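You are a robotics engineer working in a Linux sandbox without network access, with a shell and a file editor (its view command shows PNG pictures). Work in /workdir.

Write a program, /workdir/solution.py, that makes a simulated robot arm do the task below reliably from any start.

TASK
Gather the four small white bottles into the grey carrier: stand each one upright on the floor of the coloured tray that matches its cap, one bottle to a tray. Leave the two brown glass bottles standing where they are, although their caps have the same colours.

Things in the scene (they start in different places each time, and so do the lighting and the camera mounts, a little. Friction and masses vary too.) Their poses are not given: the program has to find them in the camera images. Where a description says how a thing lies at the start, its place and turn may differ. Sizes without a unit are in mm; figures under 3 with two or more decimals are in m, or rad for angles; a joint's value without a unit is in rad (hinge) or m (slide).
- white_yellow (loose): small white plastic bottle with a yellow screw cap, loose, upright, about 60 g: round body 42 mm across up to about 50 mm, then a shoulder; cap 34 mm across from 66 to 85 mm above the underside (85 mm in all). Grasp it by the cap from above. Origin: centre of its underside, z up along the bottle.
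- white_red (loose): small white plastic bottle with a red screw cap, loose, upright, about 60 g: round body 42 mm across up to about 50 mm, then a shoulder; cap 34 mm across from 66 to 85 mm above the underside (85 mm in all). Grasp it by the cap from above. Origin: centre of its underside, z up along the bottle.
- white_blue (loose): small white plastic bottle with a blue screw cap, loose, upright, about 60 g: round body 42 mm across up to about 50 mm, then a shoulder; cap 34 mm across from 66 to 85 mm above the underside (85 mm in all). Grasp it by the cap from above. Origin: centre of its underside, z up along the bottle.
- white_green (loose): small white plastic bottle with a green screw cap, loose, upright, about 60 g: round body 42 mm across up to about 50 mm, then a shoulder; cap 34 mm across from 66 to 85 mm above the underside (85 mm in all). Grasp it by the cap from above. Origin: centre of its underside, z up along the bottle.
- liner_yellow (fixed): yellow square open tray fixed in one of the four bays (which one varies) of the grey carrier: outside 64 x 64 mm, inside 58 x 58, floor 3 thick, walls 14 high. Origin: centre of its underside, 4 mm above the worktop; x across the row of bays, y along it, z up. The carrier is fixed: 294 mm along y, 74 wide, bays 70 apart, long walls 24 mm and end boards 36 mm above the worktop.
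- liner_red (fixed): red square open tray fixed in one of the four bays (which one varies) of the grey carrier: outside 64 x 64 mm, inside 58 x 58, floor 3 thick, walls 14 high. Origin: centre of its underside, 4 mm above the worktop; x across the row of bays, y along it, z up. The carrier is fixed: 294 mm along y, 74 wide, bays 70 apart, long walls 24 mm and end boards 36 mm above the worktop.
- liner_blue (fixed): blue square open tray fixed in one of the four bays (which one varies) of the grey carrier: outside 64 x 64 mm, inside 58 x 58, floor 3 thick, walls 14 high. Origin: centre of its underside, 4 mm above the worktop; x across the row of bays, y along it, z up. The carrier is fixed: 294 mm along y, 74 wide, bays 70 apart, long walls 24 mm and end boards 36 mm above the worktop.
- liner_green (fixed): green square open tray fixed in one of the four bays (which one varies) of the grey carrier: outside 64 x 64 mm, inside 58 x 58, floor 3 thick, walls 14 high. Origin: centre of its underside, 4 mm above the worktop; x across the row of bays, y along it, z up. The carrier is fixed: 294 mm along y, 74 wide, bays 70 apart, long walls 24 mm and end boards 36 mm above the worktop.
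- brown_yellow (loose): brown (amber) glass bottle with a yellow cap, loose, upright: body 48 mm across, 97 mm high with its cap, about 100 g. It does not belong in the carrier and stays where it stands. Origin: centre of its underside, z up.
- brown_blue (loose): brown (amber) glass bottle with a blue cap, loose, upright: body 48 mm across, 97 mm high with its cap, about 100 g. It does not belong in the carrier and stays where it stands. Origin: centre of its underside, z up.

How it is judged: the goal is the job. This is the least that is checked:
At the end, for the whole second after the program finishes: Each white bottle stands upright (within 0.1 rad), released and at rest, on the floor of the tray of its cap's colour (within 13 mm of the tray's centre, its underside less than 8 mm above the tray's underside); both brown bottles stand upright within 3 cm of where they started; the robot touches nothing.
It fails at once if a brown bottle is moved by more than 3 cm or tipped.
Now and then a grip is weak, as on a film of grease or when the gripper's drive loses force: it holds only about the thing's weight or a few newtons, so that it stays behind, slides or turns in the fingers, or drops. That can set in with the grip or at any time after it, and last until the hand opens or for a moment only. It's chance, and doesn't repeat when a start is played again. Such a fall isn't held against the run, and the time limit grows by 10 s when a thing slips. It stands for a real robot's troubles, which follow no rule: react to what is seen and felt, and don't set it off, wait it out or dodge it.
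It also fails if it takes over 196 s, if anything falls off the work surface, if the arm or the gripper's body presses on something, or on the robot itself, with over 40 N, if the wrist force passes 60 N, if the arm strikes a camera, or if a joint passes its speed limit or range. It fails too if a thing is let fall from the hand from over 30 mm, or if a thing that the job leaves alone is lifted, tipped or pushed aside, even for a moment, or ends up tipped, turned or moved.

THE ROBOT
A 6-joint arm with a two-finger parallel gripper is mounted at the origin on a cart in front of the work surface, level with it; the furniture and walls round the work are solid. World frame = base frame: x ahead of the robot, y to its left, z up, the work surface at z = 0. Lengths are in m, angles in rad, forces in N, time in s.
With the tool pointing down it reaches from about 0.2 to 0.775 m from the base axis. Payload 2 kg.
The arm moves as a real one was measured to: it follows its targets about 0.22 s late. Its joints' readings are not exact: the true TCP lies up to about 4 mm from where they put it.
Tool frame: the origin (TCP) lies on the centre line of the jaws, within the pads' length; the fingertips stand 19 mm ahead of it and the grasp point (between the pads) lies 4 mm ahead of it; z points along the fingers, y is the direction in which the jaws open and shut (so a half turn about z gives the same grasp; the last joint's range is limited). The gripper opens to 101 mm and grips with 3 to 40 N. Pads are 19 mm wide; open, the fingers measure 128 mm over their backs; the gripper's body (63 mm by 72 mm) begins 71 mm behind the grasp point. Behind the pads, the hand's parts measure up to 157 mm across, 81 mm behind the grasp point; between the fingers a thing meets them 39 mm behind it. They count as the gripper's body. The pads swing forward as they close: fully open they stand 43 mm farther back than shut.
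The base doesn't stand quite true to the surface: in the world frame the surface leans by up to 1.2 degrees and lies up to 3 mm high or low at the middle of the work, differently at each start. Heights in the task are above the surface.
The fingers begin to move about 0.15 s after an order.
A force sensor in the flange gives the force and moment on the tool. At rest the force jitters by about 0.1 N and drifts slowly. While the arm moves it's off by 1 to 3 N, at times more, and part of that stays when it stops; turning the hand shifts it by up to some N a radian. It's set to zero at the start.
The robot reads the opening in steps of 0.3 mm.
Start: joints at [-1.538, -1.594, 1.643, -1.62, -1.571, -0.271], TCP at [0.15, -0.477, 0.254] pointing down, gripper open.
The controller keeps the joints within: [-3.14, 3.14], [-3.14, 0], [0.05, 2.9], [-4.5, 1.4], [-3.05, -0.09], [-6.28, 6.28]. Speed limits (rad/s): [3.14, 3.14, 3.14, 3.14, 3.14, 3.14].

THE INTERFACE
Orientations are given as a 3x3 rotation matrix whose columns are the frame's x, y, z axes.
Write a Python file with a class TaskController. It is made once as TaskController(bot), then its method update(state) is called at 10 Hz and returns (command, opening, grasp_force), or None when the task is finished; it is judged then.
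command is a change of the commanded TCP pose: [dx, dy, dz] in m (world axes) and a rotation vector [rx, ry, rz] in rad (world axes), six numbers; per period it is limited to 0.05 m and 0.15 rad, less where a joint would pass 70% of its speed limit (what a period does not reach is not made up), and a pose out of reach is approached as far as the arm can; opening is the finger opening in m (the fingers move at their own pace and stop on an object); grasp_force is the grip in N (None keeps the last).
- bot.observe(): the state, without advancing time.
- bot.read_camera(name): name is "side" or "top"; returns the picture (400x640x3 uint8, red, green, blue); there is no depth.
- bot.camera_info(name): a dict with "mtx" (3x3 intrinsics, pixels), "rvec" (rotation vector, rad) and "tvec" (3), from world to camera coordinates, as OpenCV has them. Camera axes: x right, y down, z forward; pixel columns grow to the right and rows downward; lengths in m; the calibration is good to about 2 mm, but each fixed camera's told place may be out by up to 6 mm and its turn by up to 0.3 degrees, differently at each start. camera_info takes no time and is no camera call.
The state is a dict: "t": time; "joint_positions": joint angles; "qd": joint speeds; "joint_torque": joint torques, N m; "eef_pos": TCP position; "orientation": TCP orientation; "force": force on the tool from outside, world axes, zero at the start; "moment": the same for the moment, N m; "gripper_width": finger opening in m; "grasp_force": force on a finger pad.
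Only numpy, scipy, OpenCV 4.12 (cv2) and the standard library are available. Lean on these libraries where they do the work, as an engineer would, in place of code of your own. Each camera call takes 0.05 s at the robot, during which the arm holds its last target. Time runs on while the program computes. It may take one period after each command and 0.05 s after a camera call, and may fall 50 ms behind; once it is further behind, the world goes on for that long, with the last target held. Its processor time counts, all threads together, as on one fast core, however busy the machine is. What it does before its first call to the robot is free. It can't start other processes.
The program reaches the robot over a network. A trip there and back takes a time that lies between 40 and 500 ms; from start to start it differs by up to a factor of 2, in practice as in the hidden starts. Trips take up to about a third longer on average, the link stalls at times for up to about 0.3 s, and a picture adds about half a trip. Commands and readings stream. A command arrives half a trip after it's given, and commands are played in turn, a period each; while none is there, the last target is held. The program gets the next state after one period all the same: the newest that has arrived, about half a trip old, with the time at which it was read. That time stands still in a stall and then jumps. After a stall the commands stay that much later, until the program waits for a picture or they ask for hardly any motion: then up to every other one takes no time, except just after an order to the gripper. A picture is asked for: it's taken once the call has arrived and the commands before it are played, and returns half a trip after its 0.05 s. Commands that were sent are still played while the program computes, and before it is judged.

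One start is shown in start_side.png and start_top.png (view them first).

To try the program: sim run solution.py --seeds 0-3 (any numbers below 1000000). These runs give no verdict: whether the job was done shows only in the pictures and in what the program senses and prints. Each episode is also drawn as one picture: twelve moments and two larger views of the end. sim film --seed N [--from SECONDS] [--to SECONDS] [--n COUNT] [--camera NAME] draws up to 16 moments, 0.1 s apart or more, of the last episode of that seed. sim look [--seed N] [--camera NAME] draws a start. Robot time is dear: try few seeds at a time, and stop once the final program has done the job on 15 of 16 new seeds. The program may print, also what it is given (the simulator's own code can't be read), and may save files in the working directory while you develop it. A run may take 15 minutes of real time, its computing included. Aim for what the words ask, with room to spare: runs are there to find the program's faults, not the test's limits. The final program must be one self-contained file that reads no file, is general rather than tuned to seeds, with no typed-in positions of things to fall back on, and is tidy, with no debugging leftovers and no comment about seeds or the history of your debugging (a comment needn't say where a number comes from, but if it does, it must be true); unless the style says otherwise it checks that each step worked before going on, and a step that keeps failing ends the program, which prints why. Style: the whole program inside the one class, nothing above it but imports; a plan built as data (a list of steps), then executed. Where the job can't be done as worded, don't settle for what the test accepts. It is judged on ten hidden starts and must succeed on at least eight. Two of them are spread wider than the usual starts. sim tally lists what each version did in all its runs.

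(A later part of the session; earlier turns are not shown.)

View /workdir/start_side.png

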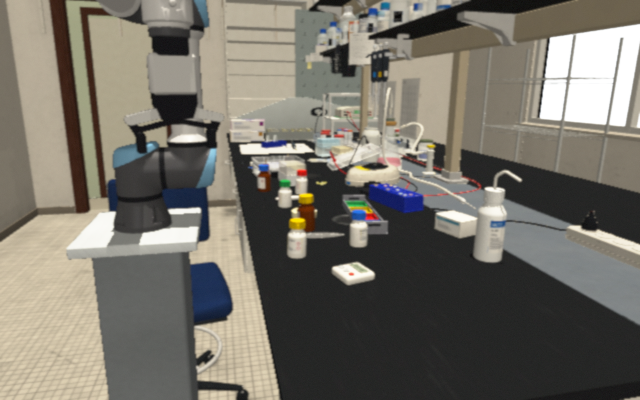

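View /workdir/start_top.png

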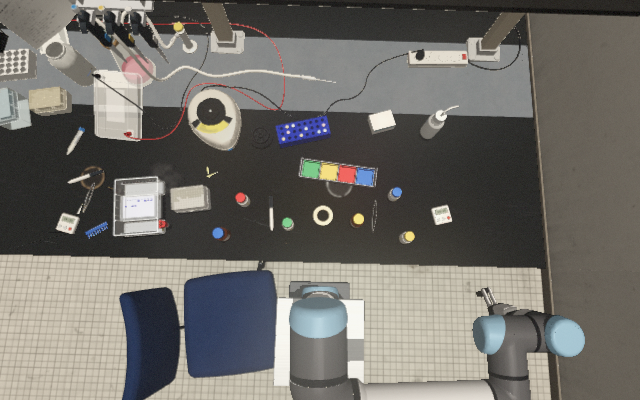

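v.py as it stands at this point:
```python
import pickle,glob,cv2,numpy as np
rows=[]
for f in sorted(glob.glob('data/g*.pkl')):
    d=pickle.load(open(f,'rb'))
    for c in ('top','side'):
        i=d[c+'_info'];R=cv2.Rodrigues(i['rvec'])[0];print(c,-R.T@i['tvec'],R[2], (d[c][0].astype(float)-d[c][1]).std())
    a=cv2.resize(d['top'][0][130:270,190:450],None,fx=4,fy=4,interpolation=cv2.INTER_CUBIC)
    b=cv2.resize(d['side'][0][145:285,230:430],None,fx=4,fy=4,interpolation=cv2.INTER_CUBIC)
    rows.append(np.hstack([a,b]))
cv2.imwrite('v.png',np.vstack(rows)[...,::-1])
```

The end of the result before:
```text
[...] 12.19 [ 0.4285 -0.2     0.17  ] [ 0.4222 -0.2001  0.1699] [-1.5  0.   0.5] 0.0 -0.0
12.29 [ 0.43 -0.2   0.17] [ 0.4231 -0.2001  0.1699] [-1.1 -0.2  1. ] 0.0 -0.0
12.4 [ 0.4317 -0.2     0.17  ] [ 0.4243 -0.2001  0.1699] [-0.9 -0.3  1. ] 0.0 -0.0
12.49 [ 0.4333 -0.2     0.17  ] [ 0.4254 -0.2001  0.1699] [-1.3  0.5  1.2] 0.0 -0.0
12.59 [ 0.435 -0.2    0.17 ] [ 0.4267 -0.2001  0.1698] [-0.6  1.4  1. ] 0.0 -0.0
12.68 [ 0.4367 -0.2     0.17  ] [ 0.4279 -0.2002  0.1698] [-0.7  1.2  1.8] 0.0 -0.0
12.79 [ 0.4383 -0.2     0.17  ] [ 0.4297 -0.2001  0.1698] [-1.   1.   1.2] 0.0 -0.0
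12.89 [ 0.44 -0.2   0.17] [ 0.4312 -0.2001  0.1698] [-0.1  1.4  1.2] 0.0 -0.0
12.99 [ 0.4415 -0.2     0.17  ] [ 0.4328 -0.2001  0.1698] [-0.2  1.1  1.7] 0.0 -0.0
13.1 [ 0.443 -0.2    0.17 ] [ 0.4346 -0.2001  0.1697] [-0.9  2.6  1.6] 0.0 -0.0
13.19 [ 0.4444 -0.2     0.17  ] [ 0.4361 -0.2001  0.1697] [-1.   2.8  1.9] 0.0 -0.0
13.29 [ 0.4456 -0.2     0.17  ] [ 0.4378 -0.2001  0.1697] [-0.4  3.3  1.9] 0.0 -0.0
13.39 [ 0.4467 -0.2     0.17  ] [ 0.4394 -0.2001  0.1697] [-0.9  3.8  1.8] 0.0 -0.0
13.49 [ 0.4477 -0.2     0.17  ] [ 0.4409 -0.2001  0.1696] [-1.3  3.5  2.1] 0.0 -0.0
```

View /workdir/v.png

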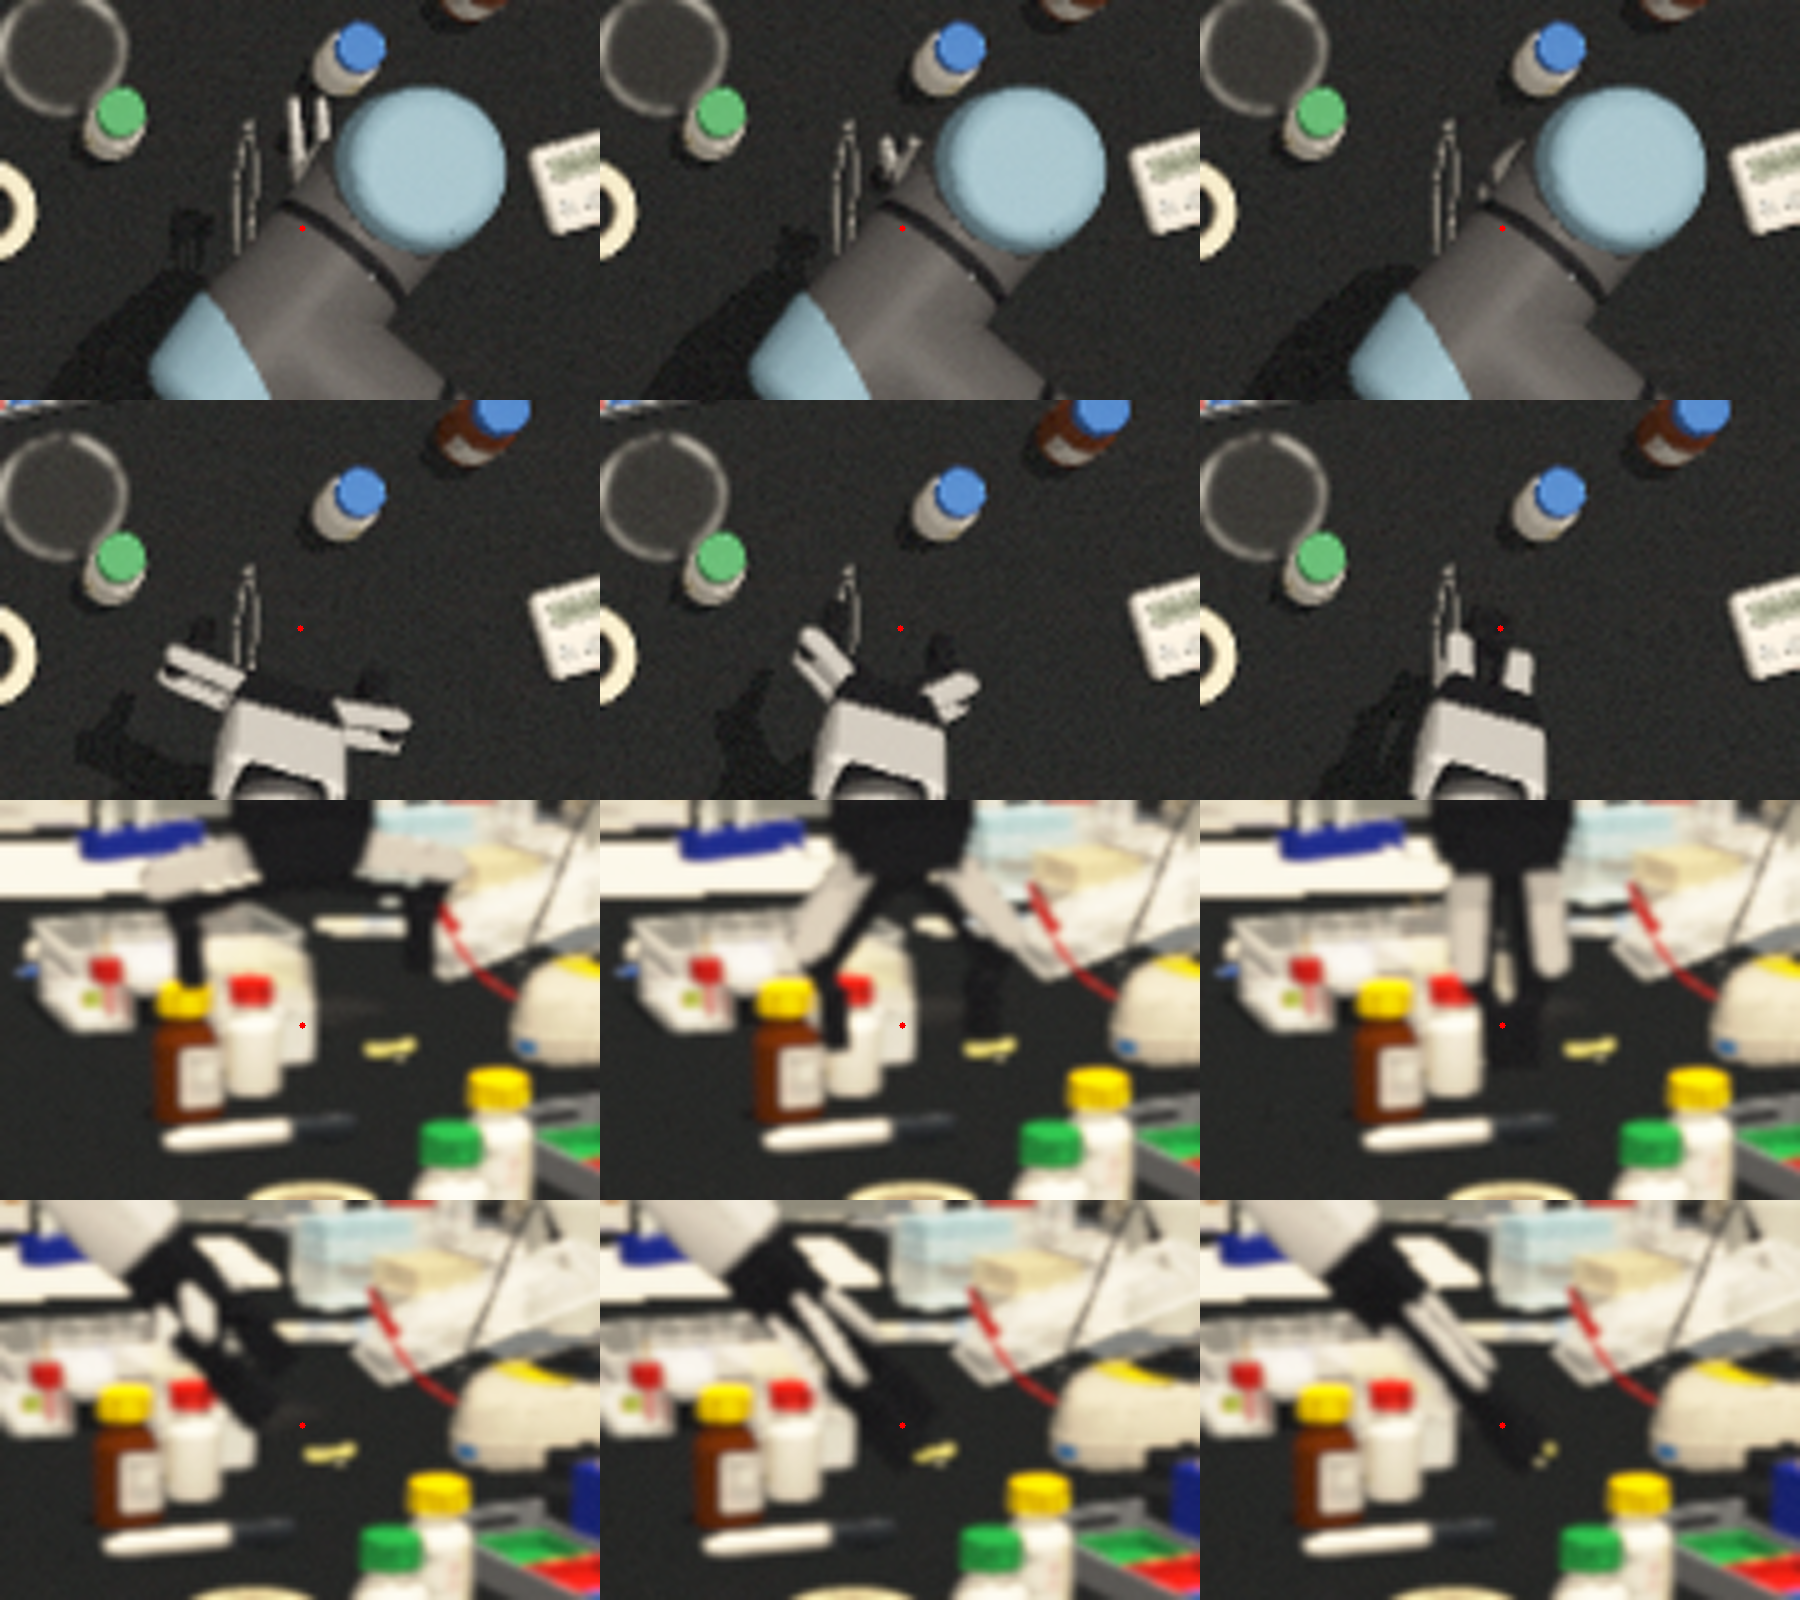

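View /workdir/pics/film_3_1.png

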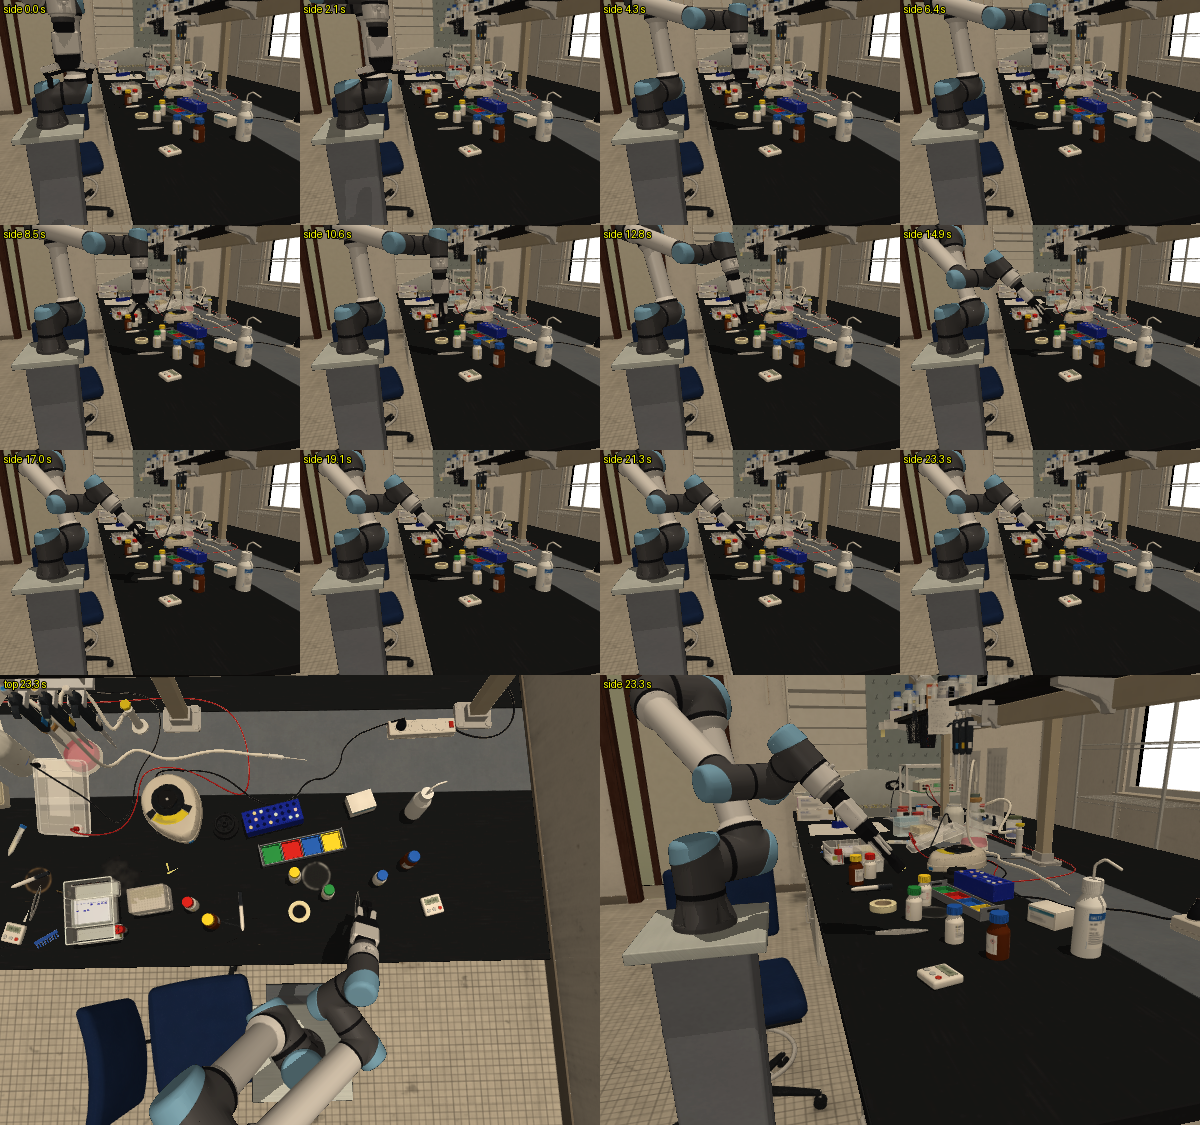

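```bash
cd /workdir; cat > solution.py <<'E'
import itertools

import cv2
import numpy as np
from scipy import ndimage, optimize, sparse
from scipy.spatial.transform import Rotation


class TaskController:
    """Stands four white bottles in the trays that match their caps."""

    COLOURS = ("yellow", "red", "blue", "green")
    BROWN_CAPS = ("yellow", "blue")
    CAMERAS = ("top", "side")
    HUES = {"yellow": (54, 16), "red": (0, 11), "blue": (212, 13), "green": (135, 25)}  # degrees

    # Sizes in m; heights are above the work surface.
    CAP_WIDTH = 0.034
    CAP_MIDDLE = {"white": 0.076, "brown": 0.087}
    TRAY_FLOOR = 0.007
    TRAY_SEEN = 0.012
    TRAY_PITCH = 0.070
    WORK_MIDDLE = np.array([0.45, 0.0])
    WRIST_CAP = 0.385          # from the TCP back to the arm's light blue wrist cap

    GRIP_HEIGHT = 0.082        # TCP above the underside of a gripped bottle
    HOVER_HEIGHT = 0.145
    CARRY_LIFT = 0.046
    OPENING = 0.062
    GRIP_FORCE = 12.0
    PERIOD = 0.1
    MAX_TRIES = 4

    class StepFailed(Exception):
        """A step's check did not pass."""

    def __init__(self, bot):
        self.bot = bot
        self.lenses = {name: bot.camera_info(name) for name in self.CAMERAS}
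        self.mount_error = {name: np.zeros(6) for name in self.CAMERAS}
        self.surface = np.zeros(3)
        self.wrist_sightings = []
        self.opening = self.OPENING
        self.force = self.GRIP_FORCE
        self.state = None
        self.script = self.execute()

    def update(self, state):
        self.state = state
        command = next(self.script, None)
        return None if command is None else (command, self.opening, self.force)

    # ------------------------------------------------------------------ plan

    def execute(self):
        self.pos = self.state["eef_pos"].copy()
        self.rot = self.state["orientation"].copy()
        self.home = self.pos.copy()
        self.plan = [("survey",), ("calibrate",), ("schedule",)]
        while self.plan:
            name, *args = self.plan.pop(0)
            try:
                yield from getattr(self, name)(*args)
            except self.StepFailed as reason:
                print(f"{self.state['t']:.1f} s: {name} {args} failed: {reason}")
                self.opening = self.OPENING
                yield from self.wait(1.0)
                yield from self.inspect(None)
                return

    def schedule(self):
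        order = sorted(self.COLOURS, key=lambda c: np.linalg.norm(self.bottles["white", c] - self.trays[c]))
        self.plan += [(step, c) for c in order for step in ("pick", "carry", "set_down", "inspect")]
        yield from ()

    # ----------------------------------------------------------------- steps

    def survey(self):
        self.pictures = {name: self.bot.read_camera(name) for name in self.CAMERAS}
        self.find_trays()
        self.find_bottles()
        self.sight_wrist(self.pictures["top"])
        self.adjust()
        yield from ()

    def calibrate(self):
        middle = np.mean(list(self.trays.values()), axis=0)
        yield from self.swing(self.above(middle, self.HOVER_HEIGHT), self.rot)
        self.sight_wrist(self.bot.read_camera("top"))
        self.adjust()

    def pick(self, colour):
        key = ("white", colour)
        rot = self.pointing_down(self.free_yaw(colour))
        self.opening = self.OPENING
        yield from self.swing(self.above(self.bottles[key], self.HOVER_HEIGHT), rot)
        self.sight_wrist(self.bot.read_camera("top"))
        self.adjust()
        spot = self.bottles[key]
        yield from self.move([self.above(spot, 0.115), self.above(spot, self.GRIP_HEIGHT)], speed=0.07)
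        yield from self.settle()
        yield from self.fingers(0.0)
        if abs(self.state["gripper_width"] - self.CAP_WIDTH) > 0.003:
            raise self.StepFailed(f"the fingers closed to {self.state['gripper_width'] * 1000:.1f} mm")

    def carry(self, colour):
        height = self.GRIP_HEIGHT + self.CARRY_LIFT
        route = self.route(colour)
        yield from self.move([self.above(self.pos[:2], height)], speed=0.08, check=self.check_held)
        yield from self.move([self.above(p, height) for p in route], speed=0.16, check=self.check_held)
        yield from self.settle()
        self.check_held()

    def set_down(self, colour):
        floor = self.above(self.trays[colour], self.GRIP_HEIGHT + self.TRAY_FLOOR)[2]
        yield from self.lower(floor)
        yield from self.fingers(0.052)
        self.bottles["white", colour] = self.trays[colour]

    def inspect(self, colour):
        yield from self.move([self.above(self.pos[:2], self.HOVER_HEIGHT + 0.01)], speed=0.12)
        yield from self.swing(self.home, self.rot)
        self.pictures = {name: self.bot.read_camera(name) for name in self.CAMERAS}

    # ---------------------------------------------------------------- motion

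    @staticmethod
    def pointing_down(yaw):
        return Rotation.from_euler("z", yaw).as_matrix() @ np.diag([1.0, -1.0, -1.0])

    def above(self, xy, height):
        level = self.surface[0] + (np.asarray(xy) - self.WORK_MIDDLE) @ self.surface[1:]
        return np.concatenate([xy, np.expand_dims(level + height, -1)], axis=-1)

    def command(self, pos, rot):
        change = np.r_[pos - self.pos, Rotation.from_matrix(rot @ self.rot.T).as_rotvec()]
        self.pos, self.rot = np.array(pos), rot
        return change

    def wait(self, seconds):
        for _ in range(round(seconds / self.PERIOD)):
            yield np.zeros(6)

    def move(self, points, rot=None, speed=0.1, check=None):
        points = np.vstack([self.pos, points])
        along = np.r_[0, np.cumsum(np.linalg.norm(np.diff(points, axis=0), axis=1) + 1e-9)]
        start = self.rot
        turn = np.zeros(3) if rot is None else Rotation.from_matrix(rot @ start.T).as_rotvec()
        cruise = max(along[-1] / speed, np.linalg.norm(turn) / 1.0)
        count = int(cruise / self.PERIOD) + 5
        pace = np.minimum(np.minimum(np.arange(1, count + 1), np.arange(count, 0, -1)), 5)
        for share in np.cumsum(pace) / pace.sum():
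            if check:
                check()
            pos = np.array([np.interp(share * along[-1], along, axis) for axis in points.T])
            yield self.command(pos, Rotation.from_rotvec(share * turn).as_matrix() @ start)

    def swing(self, goal, rot):
        ends = [(np.hypot(*p[:2]), np.arctan2(p[1], p[0]), p[2]) for p in (self.pos, goal)]
        radius, angle, z = np.linspace(*ends, 20).T
        yield from self.move(np.c_[radius * np.cos(angle), radius * np.sin(angle), z], rot, speed=0.36)
        yield from self.settle()

    def settle(self):
        for _ in range(25):
            if np.linalg.norm(self.state["eef_pos"] - self.pos) < 0.0007:
                return
            yield np.zeros(6)
        raise self.StepFailed("the arm did not reach its target")

    def fingers(self, opening):
        self.opening = opening
        widths = []
        for _ in range(30):
            yield np.zeros(6)
            width = self.state["gripper_width"]
            widths.append(width)
            if abs(width - opening) < 0.002:
                return
            if opening == 0 and len(widths) > 3 and width < widths[0] - 0.003 and np.ptp(widths[-3:]) < 0.0005:
                return

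    def check_held(self):
        if self.state["gripper_width"] < self.CAP_WIDTH - 0.008:
            raise self.StepFailed("the bottle slipped out of the fingers")

    def lower(self, floor):
        forces = []
        for _ in range(3):
            forces.append(self.state["force"][2])
            yield np.zeros(6)
        rest = np.mean(forces)
        while self.state["force"][2] - rest < 3.0:
            self.check_held()
            if self.state["eef_pos"][2] < floor - 0.008:
                raise self.StepFailed("no contact")
            speed = 0.02 if self.pos[2] > floor + 0.006 else 0.006
            yield self.command(self.pos - [0, 0, speed * self.PERIOD], self.rot)
        print("contact", self.state["eef_pos"][2] - floor)
        yield self.command(np.r_[self.pos[:2], self.state["eef_pos"][2]], self.rot)
        yield from self.wait(0.8)

    # ---------------------------------------------------------- free space

    def others(self, colour):
        return {key: xy for key, xy in self.bottles.items() if key != ("white", colour)}

    def free_yaw(self, colour):
        others = np.array(list(self.others(colour).values()))
        yaws = np.linspace(-np.pi, 0, 37)
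        jaws = np.c_[-np.sin(yaws), np.cos(yaws)]
        room = np.full(len(yaws), 0.065)
        for spot, reach in ((self.bottles["white", colour], 0.04), (self.trays[colour], 0.03)):
            for side in (-reach, reach):
                gaps = np.linalg.norm((spot + side * jaws)[:, None] - others, axis=2)
                room = np.minimum(room, gaps.min(axis=1))
        return yaws[np.argmax(room - 0.002 * np.abs(yaws + np.pi / 2))]

    def route(self, colour):
        cell = 0.006
        grid = np.stack(np.mgrid[0.24:0.70:cell, -0.52:0.52:cell], axis=-1)
        cells = grid.reshape(-1, 2)
        u, v = self.project("top", self.above(cells, 0.01)).T
        brightness = ndimage.map_coordinates(self.pictures["top"].max(axis=2), [v, u], order=0)
        clutter = (brightness > np.median(brightness) + 40).reshape(grid.shape[:2])
        cost = 1 + 4 * ndimage.gaussian_filter(clutter.astype(float), 0.015 / cell).ravel()
        for (kind, _), xy in self.others(colour).items():
            gap = np.linalg.norm(cells - xy, axis=1)
            cost += 300 * np.clip(1 - gap / 0.072, 0, 1)
            if kind == "brown":
                cost += 8 * np.clip(1 - gap / 0.13, 0, 1)
        index = np.arange(len(cells)).reshape(grid.shape[:2])
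        pairs = [(index[:-1], index[1:]), (index[:, :-1], index[:, 1:]),
                 (index[:-1, :-1], index[1:, 1:]), (index[:-1, 1:], index[1:, :-1])]
        a, b = (np.concatenate([pair[i].ravel() for pair in pairs]) for i in (0, 1))
        weights = np.linalg.norm(cells[a] - cells[b], axis=1) * (cost[a] + cost[b])
        graph = sparse.csr_matrix((weights, (a, b)), shape=(len(cells),) * 2)
        ends = np.array([self.pos[:2], self.trays[colour]])
        node, goal = (np.argmin(np.linalg.norm(cells - end, axis=1)) for end in ends)
        _, towards = sparse.csgraph.dijkstra(graph, directed=False, indices=goal, return_predecessors=True)
        path = [ends[0]]
        while node != goal:
            node = towards[node]
            path.append(cells[node])
        return np.vstack([ndimage.gaussian_filter1d(path, 2, axis=0, mode="nearest"), ends[1]])

    # ---------------------------------------------------------------- vision

    def camera_pose(self, name):
        lens, error = self.lenses[name], self.mount_error[name]
        told = Rotation.from_rotvec(lens["rvec"]).as_matrix()
        return Rotation.from_rotvec(error[:3]).as_matrix() @ told, error[3:] - told.T @ lens["tvec"]

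    def project(self, name, points):
        rot, eye = self.camera_pose(name)
        image = (points - eye) @ (self.lenses[name]["mtx"] @ rot).T
        return image[..., :2] / image[..., 2:]

    def locate(self, pixel, height):
        """Where the top camera's ray through a pixel is at a given height above the surface."""
        rot, eye = self.camera_pose("top")
        ray = rot.T @ np.linalg.solve(self.lenses["top"]["mtx"], np.r_[pixel, 1.0])
        drop = self.above(eye[:2], height)[2] - eye[2]
        return eye[:2] + ray[:2] * drop / (ray[2] - ray[:2] @ self.surface[1:])

    def pixel_size(self, name, point):
        rot, eye = self.camera_pose(name)
        return rot[2] @ (point - eye) / self.lenses[name]["mtx"][0, 0]

    def colour_map(self, picture, colour):
        """Chroma of the pixels that have the hue of a cap colour, zero elsewhere."""
        hue, saturation, value = cv2.split(cv2.cvtColor(picture.astype(np.float32), cv2.COLOR_RGB2HSV))
        middle, spread = self.HUES[colour]
        match = (np.abs((hue - middle + 180) % 360 - 180) < spread) & (saturation > 0.25)
        return match * saturation * value

    @staticmethod
    def blobs(weights, level):
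        """Centre, area and roundness of each patch above a level, to a fraction of a pixel."""
        labels, _ = ndimage.label(weights > level)
        found = []
        for label, box in enumerate(ndimage.find_objects(labels), 1):
            box = tuple(slice(max(side.start - 1, 0), side.stop + 1) for side in box)
            core = labels[box] == label
            if core.sum() < 15:
                continue
            cover = np.clip(weights[box] / np.median(weights[box][core]), 0, 1) * ndimage.binary_dilation(core)
            m = cv2.moments(cover.astype(np.float32))
            centre = np.array([m["m10"] / m["m00"] + box[1].start, m["m01"] / m["m00"] + box[0].start])
            found.append((centre, m["m00"], m["m00"] ** 2 / (2 * np.pi * (m["mu20"] + m["mu02"]))))
        return found

    def patches(self, colour, height):
        """Pixel, place, area in m^2 and roundness of a colour's patches in the top picture."""
        found = []
        for pixel, area, roundness in self.blobs(self.colour_map(self.pictures["top"], colour), 50):
            xy = self.locate(pixel, height)
            if 0.18 < xy[0] < 0.76 and abs(xy[1]) < 0.55:
                found.append((pixel, xy, area * self.pixel_size("top", self.above(xy, height)) ** 2, roundness))
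        return found

    def fit_row(self, centres):
        """The four evenly spaced bays nearest to the given centres."""
        middle = centres.mean(axis=0)
        direction = np.linalg.svd(centres - middle)[2][0]
        rank = np.argsort(np.argsort(centres @ direction))
        return middle + np.outer(rank - 1.5, direction) * self.TRAY_PITCH

    def find_trays(self):
        options = [[p for p in self.patches(c, self.TRAY_SEEN) if 0.002 < p[2] < 0.0065] for c in self.COLOURS]
        best = 0.012
        self.tray_pixels = None
        for row in itertools.product(*options):
            centres = np.array([p[1] for p in row])
            misfit = np.abs(self.fit_row(centres) - centres).max()
            if misfit < best:
                best, self.tray_pixels = misfit, [p[0] for p in row]
        if self.tray_pixels is None:
            raise self.StepFailed("no row of four coloured trays in the top picture")

    def brownness(self, xy):
        """Share of brown less share of white where the body under a cap should be seen."""
        score = 0.0
        ring = np.c_[np.cos(np.linspace(0, 2 * np.pi, 24)), np.sin(np.linspace(0, 2 * np.pi, 24))]
        body = np.vstack([self.above(xy + 0.019 * ring, h) for h in (0.015, 0.035, 0.055)])
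        for name in self.CAMERAS:
            u, v = np.clip(self.project(name, body).round().astype(int), 0, [639, 399]).T
            r, g, b = self.pictures[name][v, u].astype(float).T
            brown = (r > 1.5 * g) & (g > 1.15 * b) & (r > 40) & (r < 190)
            white = (b > 100) & (np.abs(r - b) < 0.25 * r)
            score += brown.mean() - 0.5 * white.mean()
        return score

    def find_bottles(self):
        self.cap_pixels, self.bottles = {}, {}
        for colour in self.COLOURS:
            kinds = ("white", "brown") if colour in self.BROWN_CAPS else ("white",)
            caps = [p for p in self.patches(colour, 0.08) if 0.00065 < p[2] < 0.0017 and p[3] > 0.85]
            caps = sorted(caps, key=lambda p: -p[3])[:len(kinds)]
            if len(caps) < len(kinds):
                raise self.StepFailed(f"saw {len(caps)} of {len(kinds)} {colour} caps")
            for kind, cap in zip(kinds, sorted(caps, key=lambda p: self.brownness(p[1]))):
                height = self.CAP_MIDDLE[kind]
                xy = self.bottles[kind, colour] = self.locate(cap[0], height + 0.003)
                self.cap_pixels[kind, colour] = (cap[0], self.side_cap(colour, self.above(xy, height)))

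    def side_cap(self, colour, point):
        """Pixel of a whole cap seen near a point in the side picture, or None."""
        size = self.pixel_size("side", point)
        expected = self.project("side", point)
        caps = [(np.linalg.norm(pixel - expected) * size, pixel)
                for pixel, area, _ in self.blobs(self.colour_map(self.pictures["side"], colour), 60)
                if 0.0006 < area * size ** 2 < 0.0013]
        distance, pixel = min(caps, key=lambda cap: cap[0], default=(np.inf, None))
        return pixel if distance < 0.025 else None

    def sight_wrist(self, picture):
        point = self.pos - self.WRIST_CAP * self.rot[:, 2]
        size = self.pixel_size("top", point)
        hue, saturation, value = cv2.split(cv2.cvtColor(picture.astype(np.float32), cv2.COLOR_RGB2HSV))
        mask = (np.abs(hue - 195) < 20) & (saturation > 0.1) & (saturation < 0.5) & (value > 70)
        mask = ndimage.binary_opening(mask, iterations=2)
        for pixel, area, roundness in self.blobs(mask.astype(float), 0.5):
            if np.linalg.norm(pixel - self.project("top", point)) * size < 0.025 and 0.003 < area * size ** 2 < 0.006:
                self.wrist_sightings.append((point, pixel))
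                print("wrist", pixel - self.project("top", point), area * size ** 2, roundness)

    def adjust(self):
        """Fit camera mount errors, the surface and the bottles' places to all sightings."""
        keys = list(self.cap_pixels)
        spread = np.r_[([0.002] * 3 + [0.003] * 3) * 2, 0.002, 0.01, 0.01]

        def residuals(x):
            self.mount_error["top"], self.mount_error["side"], self.surface = np.split(x[:15] * spread, [6, 12])
            errors = [x[:15]]
            errors += [(self.project("top", point) - pixel) / 0.5 for point, pixel in self.wrist_sightings]
            for kind, colour in keys:
                top, side = self.cap_pixels[kind, colour]
                if side is not None:
                    height = self.CAP_MIDDLE[kind]
                    cap = self.above(self.locate(top, height + 0.003), height)
                    errors.append((self.project("side", cap) - side) / 0.4)
            return np.concatenate(errors)

        fit = optimize.least_squares(residuals, np.zeros(15), loss="soft_l1", f_scale=2.0, ftol=1e-3)
        print("adjust", residuals(fit.x).round(1), self.surface.round(4))
        self.trays = dict(zip(self.COLOURS, self.fit_row(
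            np.array([self.locate(pixel, self.TRAY_SEEN) for pixel in self.tray_pixels]))))
        for kind, colour in keys:
            if np.linalg.norm(self.bottles[kind, colour] - self.trays[colour]) > 0.02:
                self.bottles[kind, colour] = self.locate(self.cap_pixels[kind, colour][0], self.CAP_MIDDLE[kind] + 0.003)
E
cat > devtail.py <<'E'

import pickle, time
_Base = TaskController
class _Bot:
    def __init__(s, bot, owner): s.b=bot; s.o=owner
    def camera_info(s,n): return s.b.camera_info(n)
    def observe(s): return s.b.observe()
    def read_camera(s,n):
        p=s.b.read_camera(n); s.o.pics.append((n,p,s.o.state,s.o.pos.copy(),s.o.rot.copy(),len(s.o.plan))); return p
class TaskController(_Base):
    def __init__(s, bot):
        s.pics=[]; s.log=[]
        super().__init__(_Bot(bot,s))
    def update(s, st):
        try: r=super().update(st)
        except Exception:
            import traceback; traceback.print_exc(); print(traceback.format_exc()); r=None
        s.log.append((st,s.pos.copy(),s.opening,len(s.plan)))
        if r is None or (st['t']>185 and not hasattr(s,'saved')):
            s.saved=1
            name='/workdir/data/r%d.pkl'%int(time.time()*1000); print(name)
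            pickle.dump(dict(log=s.log,pics=s.pics,info=s.lenses,**{k:getattr(s,k,None) for k in ('mount_error','surface','trays','bottles','wrist_sightings')}),open(name,'wb'))
        return r
E
cat > off.py <<'E'
import pickle,glob,cv2,numpy as np,time
from solution import TaskController as T
np.set_printoptions(precision=4,suppress=True,linewidth=200)
class B:
    def __init__(s,d): s.d=d
    def camera_info(s,n): return s.d[n+'_info']
    def read_camera(s,n): return s.d[n][0]
for f in sorted(glob.glob('data/g*.pkl')):
    d=pickle.load(open(f,'rb')); t=T(B(d)); t.pos=d['st']['eef_pos'];t.rot=d['st']['orientation']
    t0=time.time();list(t.survey());print(time.time()-t0)
    print(t.trays); 
    for k,v in t.bottles.items(): print(k,v,t.brownness(v),t.cap_pixels[k])
    t.pos=t.above(t.bottles['white','red'],0.1);t0=time.time();print(len(t.route('red')),time.time()-t0)
for i in range(3,19):
    t.pictures['top']=cv2.imread(f'pics/look_{i}.png')[...,::-1].copy()
    print(i,[(c[0],int(p[2]*1e6),round(p[3],2)) for c in T.COLOURS for p in t.patches(c,.08)])
E
python3 off.py | sed 's/np.float64//g'
```

```text
adjust [-0.8 -0.9  0.1  0.7 -0.7  0.6 -0.5  0.6  0.  -0.7  0.7  0.2 -0.5 -0.9 -0.1 -0.5 -0.2  0.1 -0.1 -0.5 -0.5  0.2  0.1 -1.1 -0.4  2.1  0.9] [-0.0011 -0.0093 -0.0009]
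0.5726304054260254
{'yellow': array([ 0.6987, -0.1142]), 'red': array([0.6712, 0.0231]), 'blue': array([ 0.685 , -0.0455]), 'green': array([0.6575, 0.0917])}
('white', 'yellow') [0.5778 0.0167] -0.5833333333333333 (array([317.3444, 175.3895]), array([339.3069, 176.3634]))
('brown', 'yellow') [0.4288 0.2925] 0.6736111111111112 (array([239.5888, 217.6591]), array([276.6707, 158.1761]))
('white', 'red') [0.4867 0.3618] -0.7708333333333334 (array([221.0346, 202.0966]), array([289.6886, 156.5516]))
('white', 'blue') [ 0.5635 -0.2696] -0.7222222222222222 (array([396.6687, 177.8768]), array([366.7598, 204.4919]))
('brown', 'blue') [ 0.6215 -0.3728] 0.923611111111111 (array([425.0913, 161.0238]), array([407.7916, 211.3664]))
('white', 'green') [ 0.5192 -0.0953] -0.9861111111111112 (array([348.8238, 190.8182]), array([329.411 , 187.0336]))
66 0.05527758598327637
adjust [ 0.3  0.3  0.8 -0.2  0.3 -0.3  0.1 -1.2 -0.1  0.2 -0.3 -0.   0.2  0.1  1.3  0.2  0.2 -1.2 -0.1  1.5 -0.4  0.3 -0.  -0.2  0.4] [0.0004 0.0006 0.0131]
0.5989108085632324
{'yellow': array([0.6278, 0.0592]), 'red': array([0.6427, 0.1276]), 'blue': array([ 0.6129, -0.0092]), 'green': array([ 0.598 , -0.0776])}
('white', 'yellow') [ 0.4565 -0.0859] -0.4652777777777778 (array([352.5847, 215.8467]), array([306.2673, 193.3779]))
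('brown', 'yellow') [ 0.4261 -0.2726] 1.2638888888888888 (array([405.8491, 224.2732]), array([312.2678, 209.0487]))
('white', 'red') [0.5954 0.2518] -0.7361111111111112 (array([259.262 , 177.4306]), array([321.9755, 167.6769]))
('white', 'blue') [ 0.6055 -0.3343] -0.7361111111111112 (array([420.3521, 175.5776]), array([393.1674, 213.6024]))
('brown', 'blue') [0.4388 0.3093] 0.7847222222222222 (array([240.8279, 219.8762]), array([276.4621, 164.5232]))
('white', 'green') [0.6352 0.3155] -0.7777777777777778 (array([242.1698, 166.7239]), None)
23 0.03898048400878906
3 [('y', 3176, 0.48), ('y', 1087, 0.97), ('y', 3648, 0.95), ('y', 1362, 0.98), ('r', 3519, 0.94), ('r', 978, 0.98), ('b', 3437, 0.94), ('b', 1208, 0.98), ('b', 956, 0.97), ('g', 3425, 0.94), ('g', 998, 0.97)]
4 [('y', 2914, 0.47), ('y', 3452, 0.94), ('y', 1300, 0.98), ('y', 1028, 0.97), ('r', 3307, 0.94), ('r', 975, 0.97), ('b', 3258, 0.93), ('b', 943, 0.97), ('b', 1153, 0.98), ('g', 3212, 0.94), ('g', 922, 0.97)]
5 [('y', 1265, 0.98), ('y', 3485, 0.95), ('y', 1013, 0.98), ('r', 3315, 0.95), ('r', 1024, 0.97), ('b', 3264, 0.94), ('b', 933, 0.98), ('b', 1105, 0.98), ('g', 3234, 0.94), ('g', 882, 0.99)]
6 [('y', 3685, 0.95), ('y', 1059, 0.98), ('y', 1348, 0.98), ('r', 3595, 0.94), ('r', 1091, 0.96), ('b', 3502, 0.94), ('b', 1208, 0.97), ('b', 989, 0.97), ('g', 3567, 0.94), ('g', 988, 0.98)]
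7 [('y', 2998, 0.48), ('y', 1378, 0.98), ('y', 3599, 0.95), ('y', 1127, 0.98), ('r', 3436, 0.94), ('r', 1021, 0.96), ('b', 3318, 0.94), ('b', 1103, 0.98), ('b', 868, 0.97), ('g', 3345, 0.94), ('g', 942, 0.98)]
8 [('y', 3429, 0.94), ('y', 1268, 0.98), ('y', 1013, 0.98), ('r', 3284, 0.93), ('r', 951, 0.97), ('b', 3250, 0.94), ('b', 946, 0.98), ('b', 1152, 0.97), ('g', 3215, 0.94), ('g', 970, 0.97)]
9 [('y', 1085, 0.97), ('y', 3550, 0.95), ('y', 1328, 0.98), ('r', 3419, 0.94), ('r', 980, 0.97), ('b', 1147, 0.98), ('b', 3329, 0.94), ('b', 879, 0.98), ('g', 3232, 0.95), ('g', 861, 0.98)]
10 [('y', 3215, 0.49), ('y', 3543, 0.94), ('y', 1071, 0.97), ('y', 1300, 0.99), ('r', 995, 0.96), ('r', 3346, 0.92), ('b', 3352, 0.92), ('b', 1188, 0.98), ('b', 1000, 0.98), ('g', 3200, 0.91), ('g', 1002, 0.97)]
11 [('y', 3511, 0.95), ('y', 1330, 0.98), ('y', 1057, 0.97), ('r', 3368, 0.94), ('r', 1002, 0.97), ('b', 1170, 0.97), ('b', 3333, 0.94), ('b', 927, 0.97), ('g', 3381, 0.94), ('g', 912, 0.98)]
12 [('y', 1367, 0.98), ('y', 3707, 0.95), ('y', 1093, 0.96), ('r', 3557, 0.94), ('r', 1034, 0.96), ('b', 3463, 0.94), ('b', 1198, 0.98), ('b', 935, 0.98), ('g', 3514, 0.94), ('g', 918, 0.98)]
13 [('y', 3213, 0.49), ('y', 3531, 0.94), ('y', 1311, 0.99), ('y', 1078, 0.97), ('r', 3469, 0.94), ('r', 1000, 0.97), ('b', 3426, 0.94), ('b', 1216, 0.98), ('b', 978, 0.97), ('b', 589, 0.84), ('b', 870, 0.6), ('b', 643, 0.66), ('b', 388, 0.91), ('g', 3415, 0.94), ('g', 961, 0.97)]
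14 [('y', 3734, 0.95), ('y', 1346, 0.98), ('y', 1142, 0.98), ('r', 3507, 0.94), ('r', 1013, 0.97), ('b', 3462, 0.94), ('b', 1173, 0.98), ('b', 937, 0.98), ('g', 3419, 0.94), ('g', 983, 0.97)]
15 [('y', 3481, 0.95), ('y', 1330, 0.98), ('y', 1050, 0.97), ('r', 3342, 0.93), ('r', 951, 0.98), ('b', 3267, 0.94), ('b', 958, 0.97), ('b', 1124, 0.98), ('g', 927, 0.97), ('g', 3228, 0.94)]
16 [('y', 3758, 0.94), ('y', 1338, 0.98), ('y', 1081, 0.97), ('r', 3473, 0.93), ('r', 1048, 0.96), ('b', 3437, 0.94), ('b', 1121, 0.98), ('b', 943, 0.98), ('g', 3418, 0.93), ('g', 965, 0.97)]
17 [('y', 3424, 0.94), ('y', 1034, 0.97), ('y', 1304, 0.98), ('r', 3332, 0.94), ('r', 964, 0.97), ('b', 3174, 0.94), ('b', 1140, 0.98), ('b', 875, 0.97), ('g', 3262, 0.94), ('g', 921, 0.97)]
18 [('y', 3034, 0.48), ('y', 999, 0.97), ('y', 3471, 0.94), ('y', 1189, 0.99), ('r', 3331, 0.94), ('r', 926, 0.98), ('b', 3239, 0.94), ('b', 846, 0.98), ('b', 1127, 0.98), ('g', 3231, 0.94), ('g', 929, 0.97)]
```

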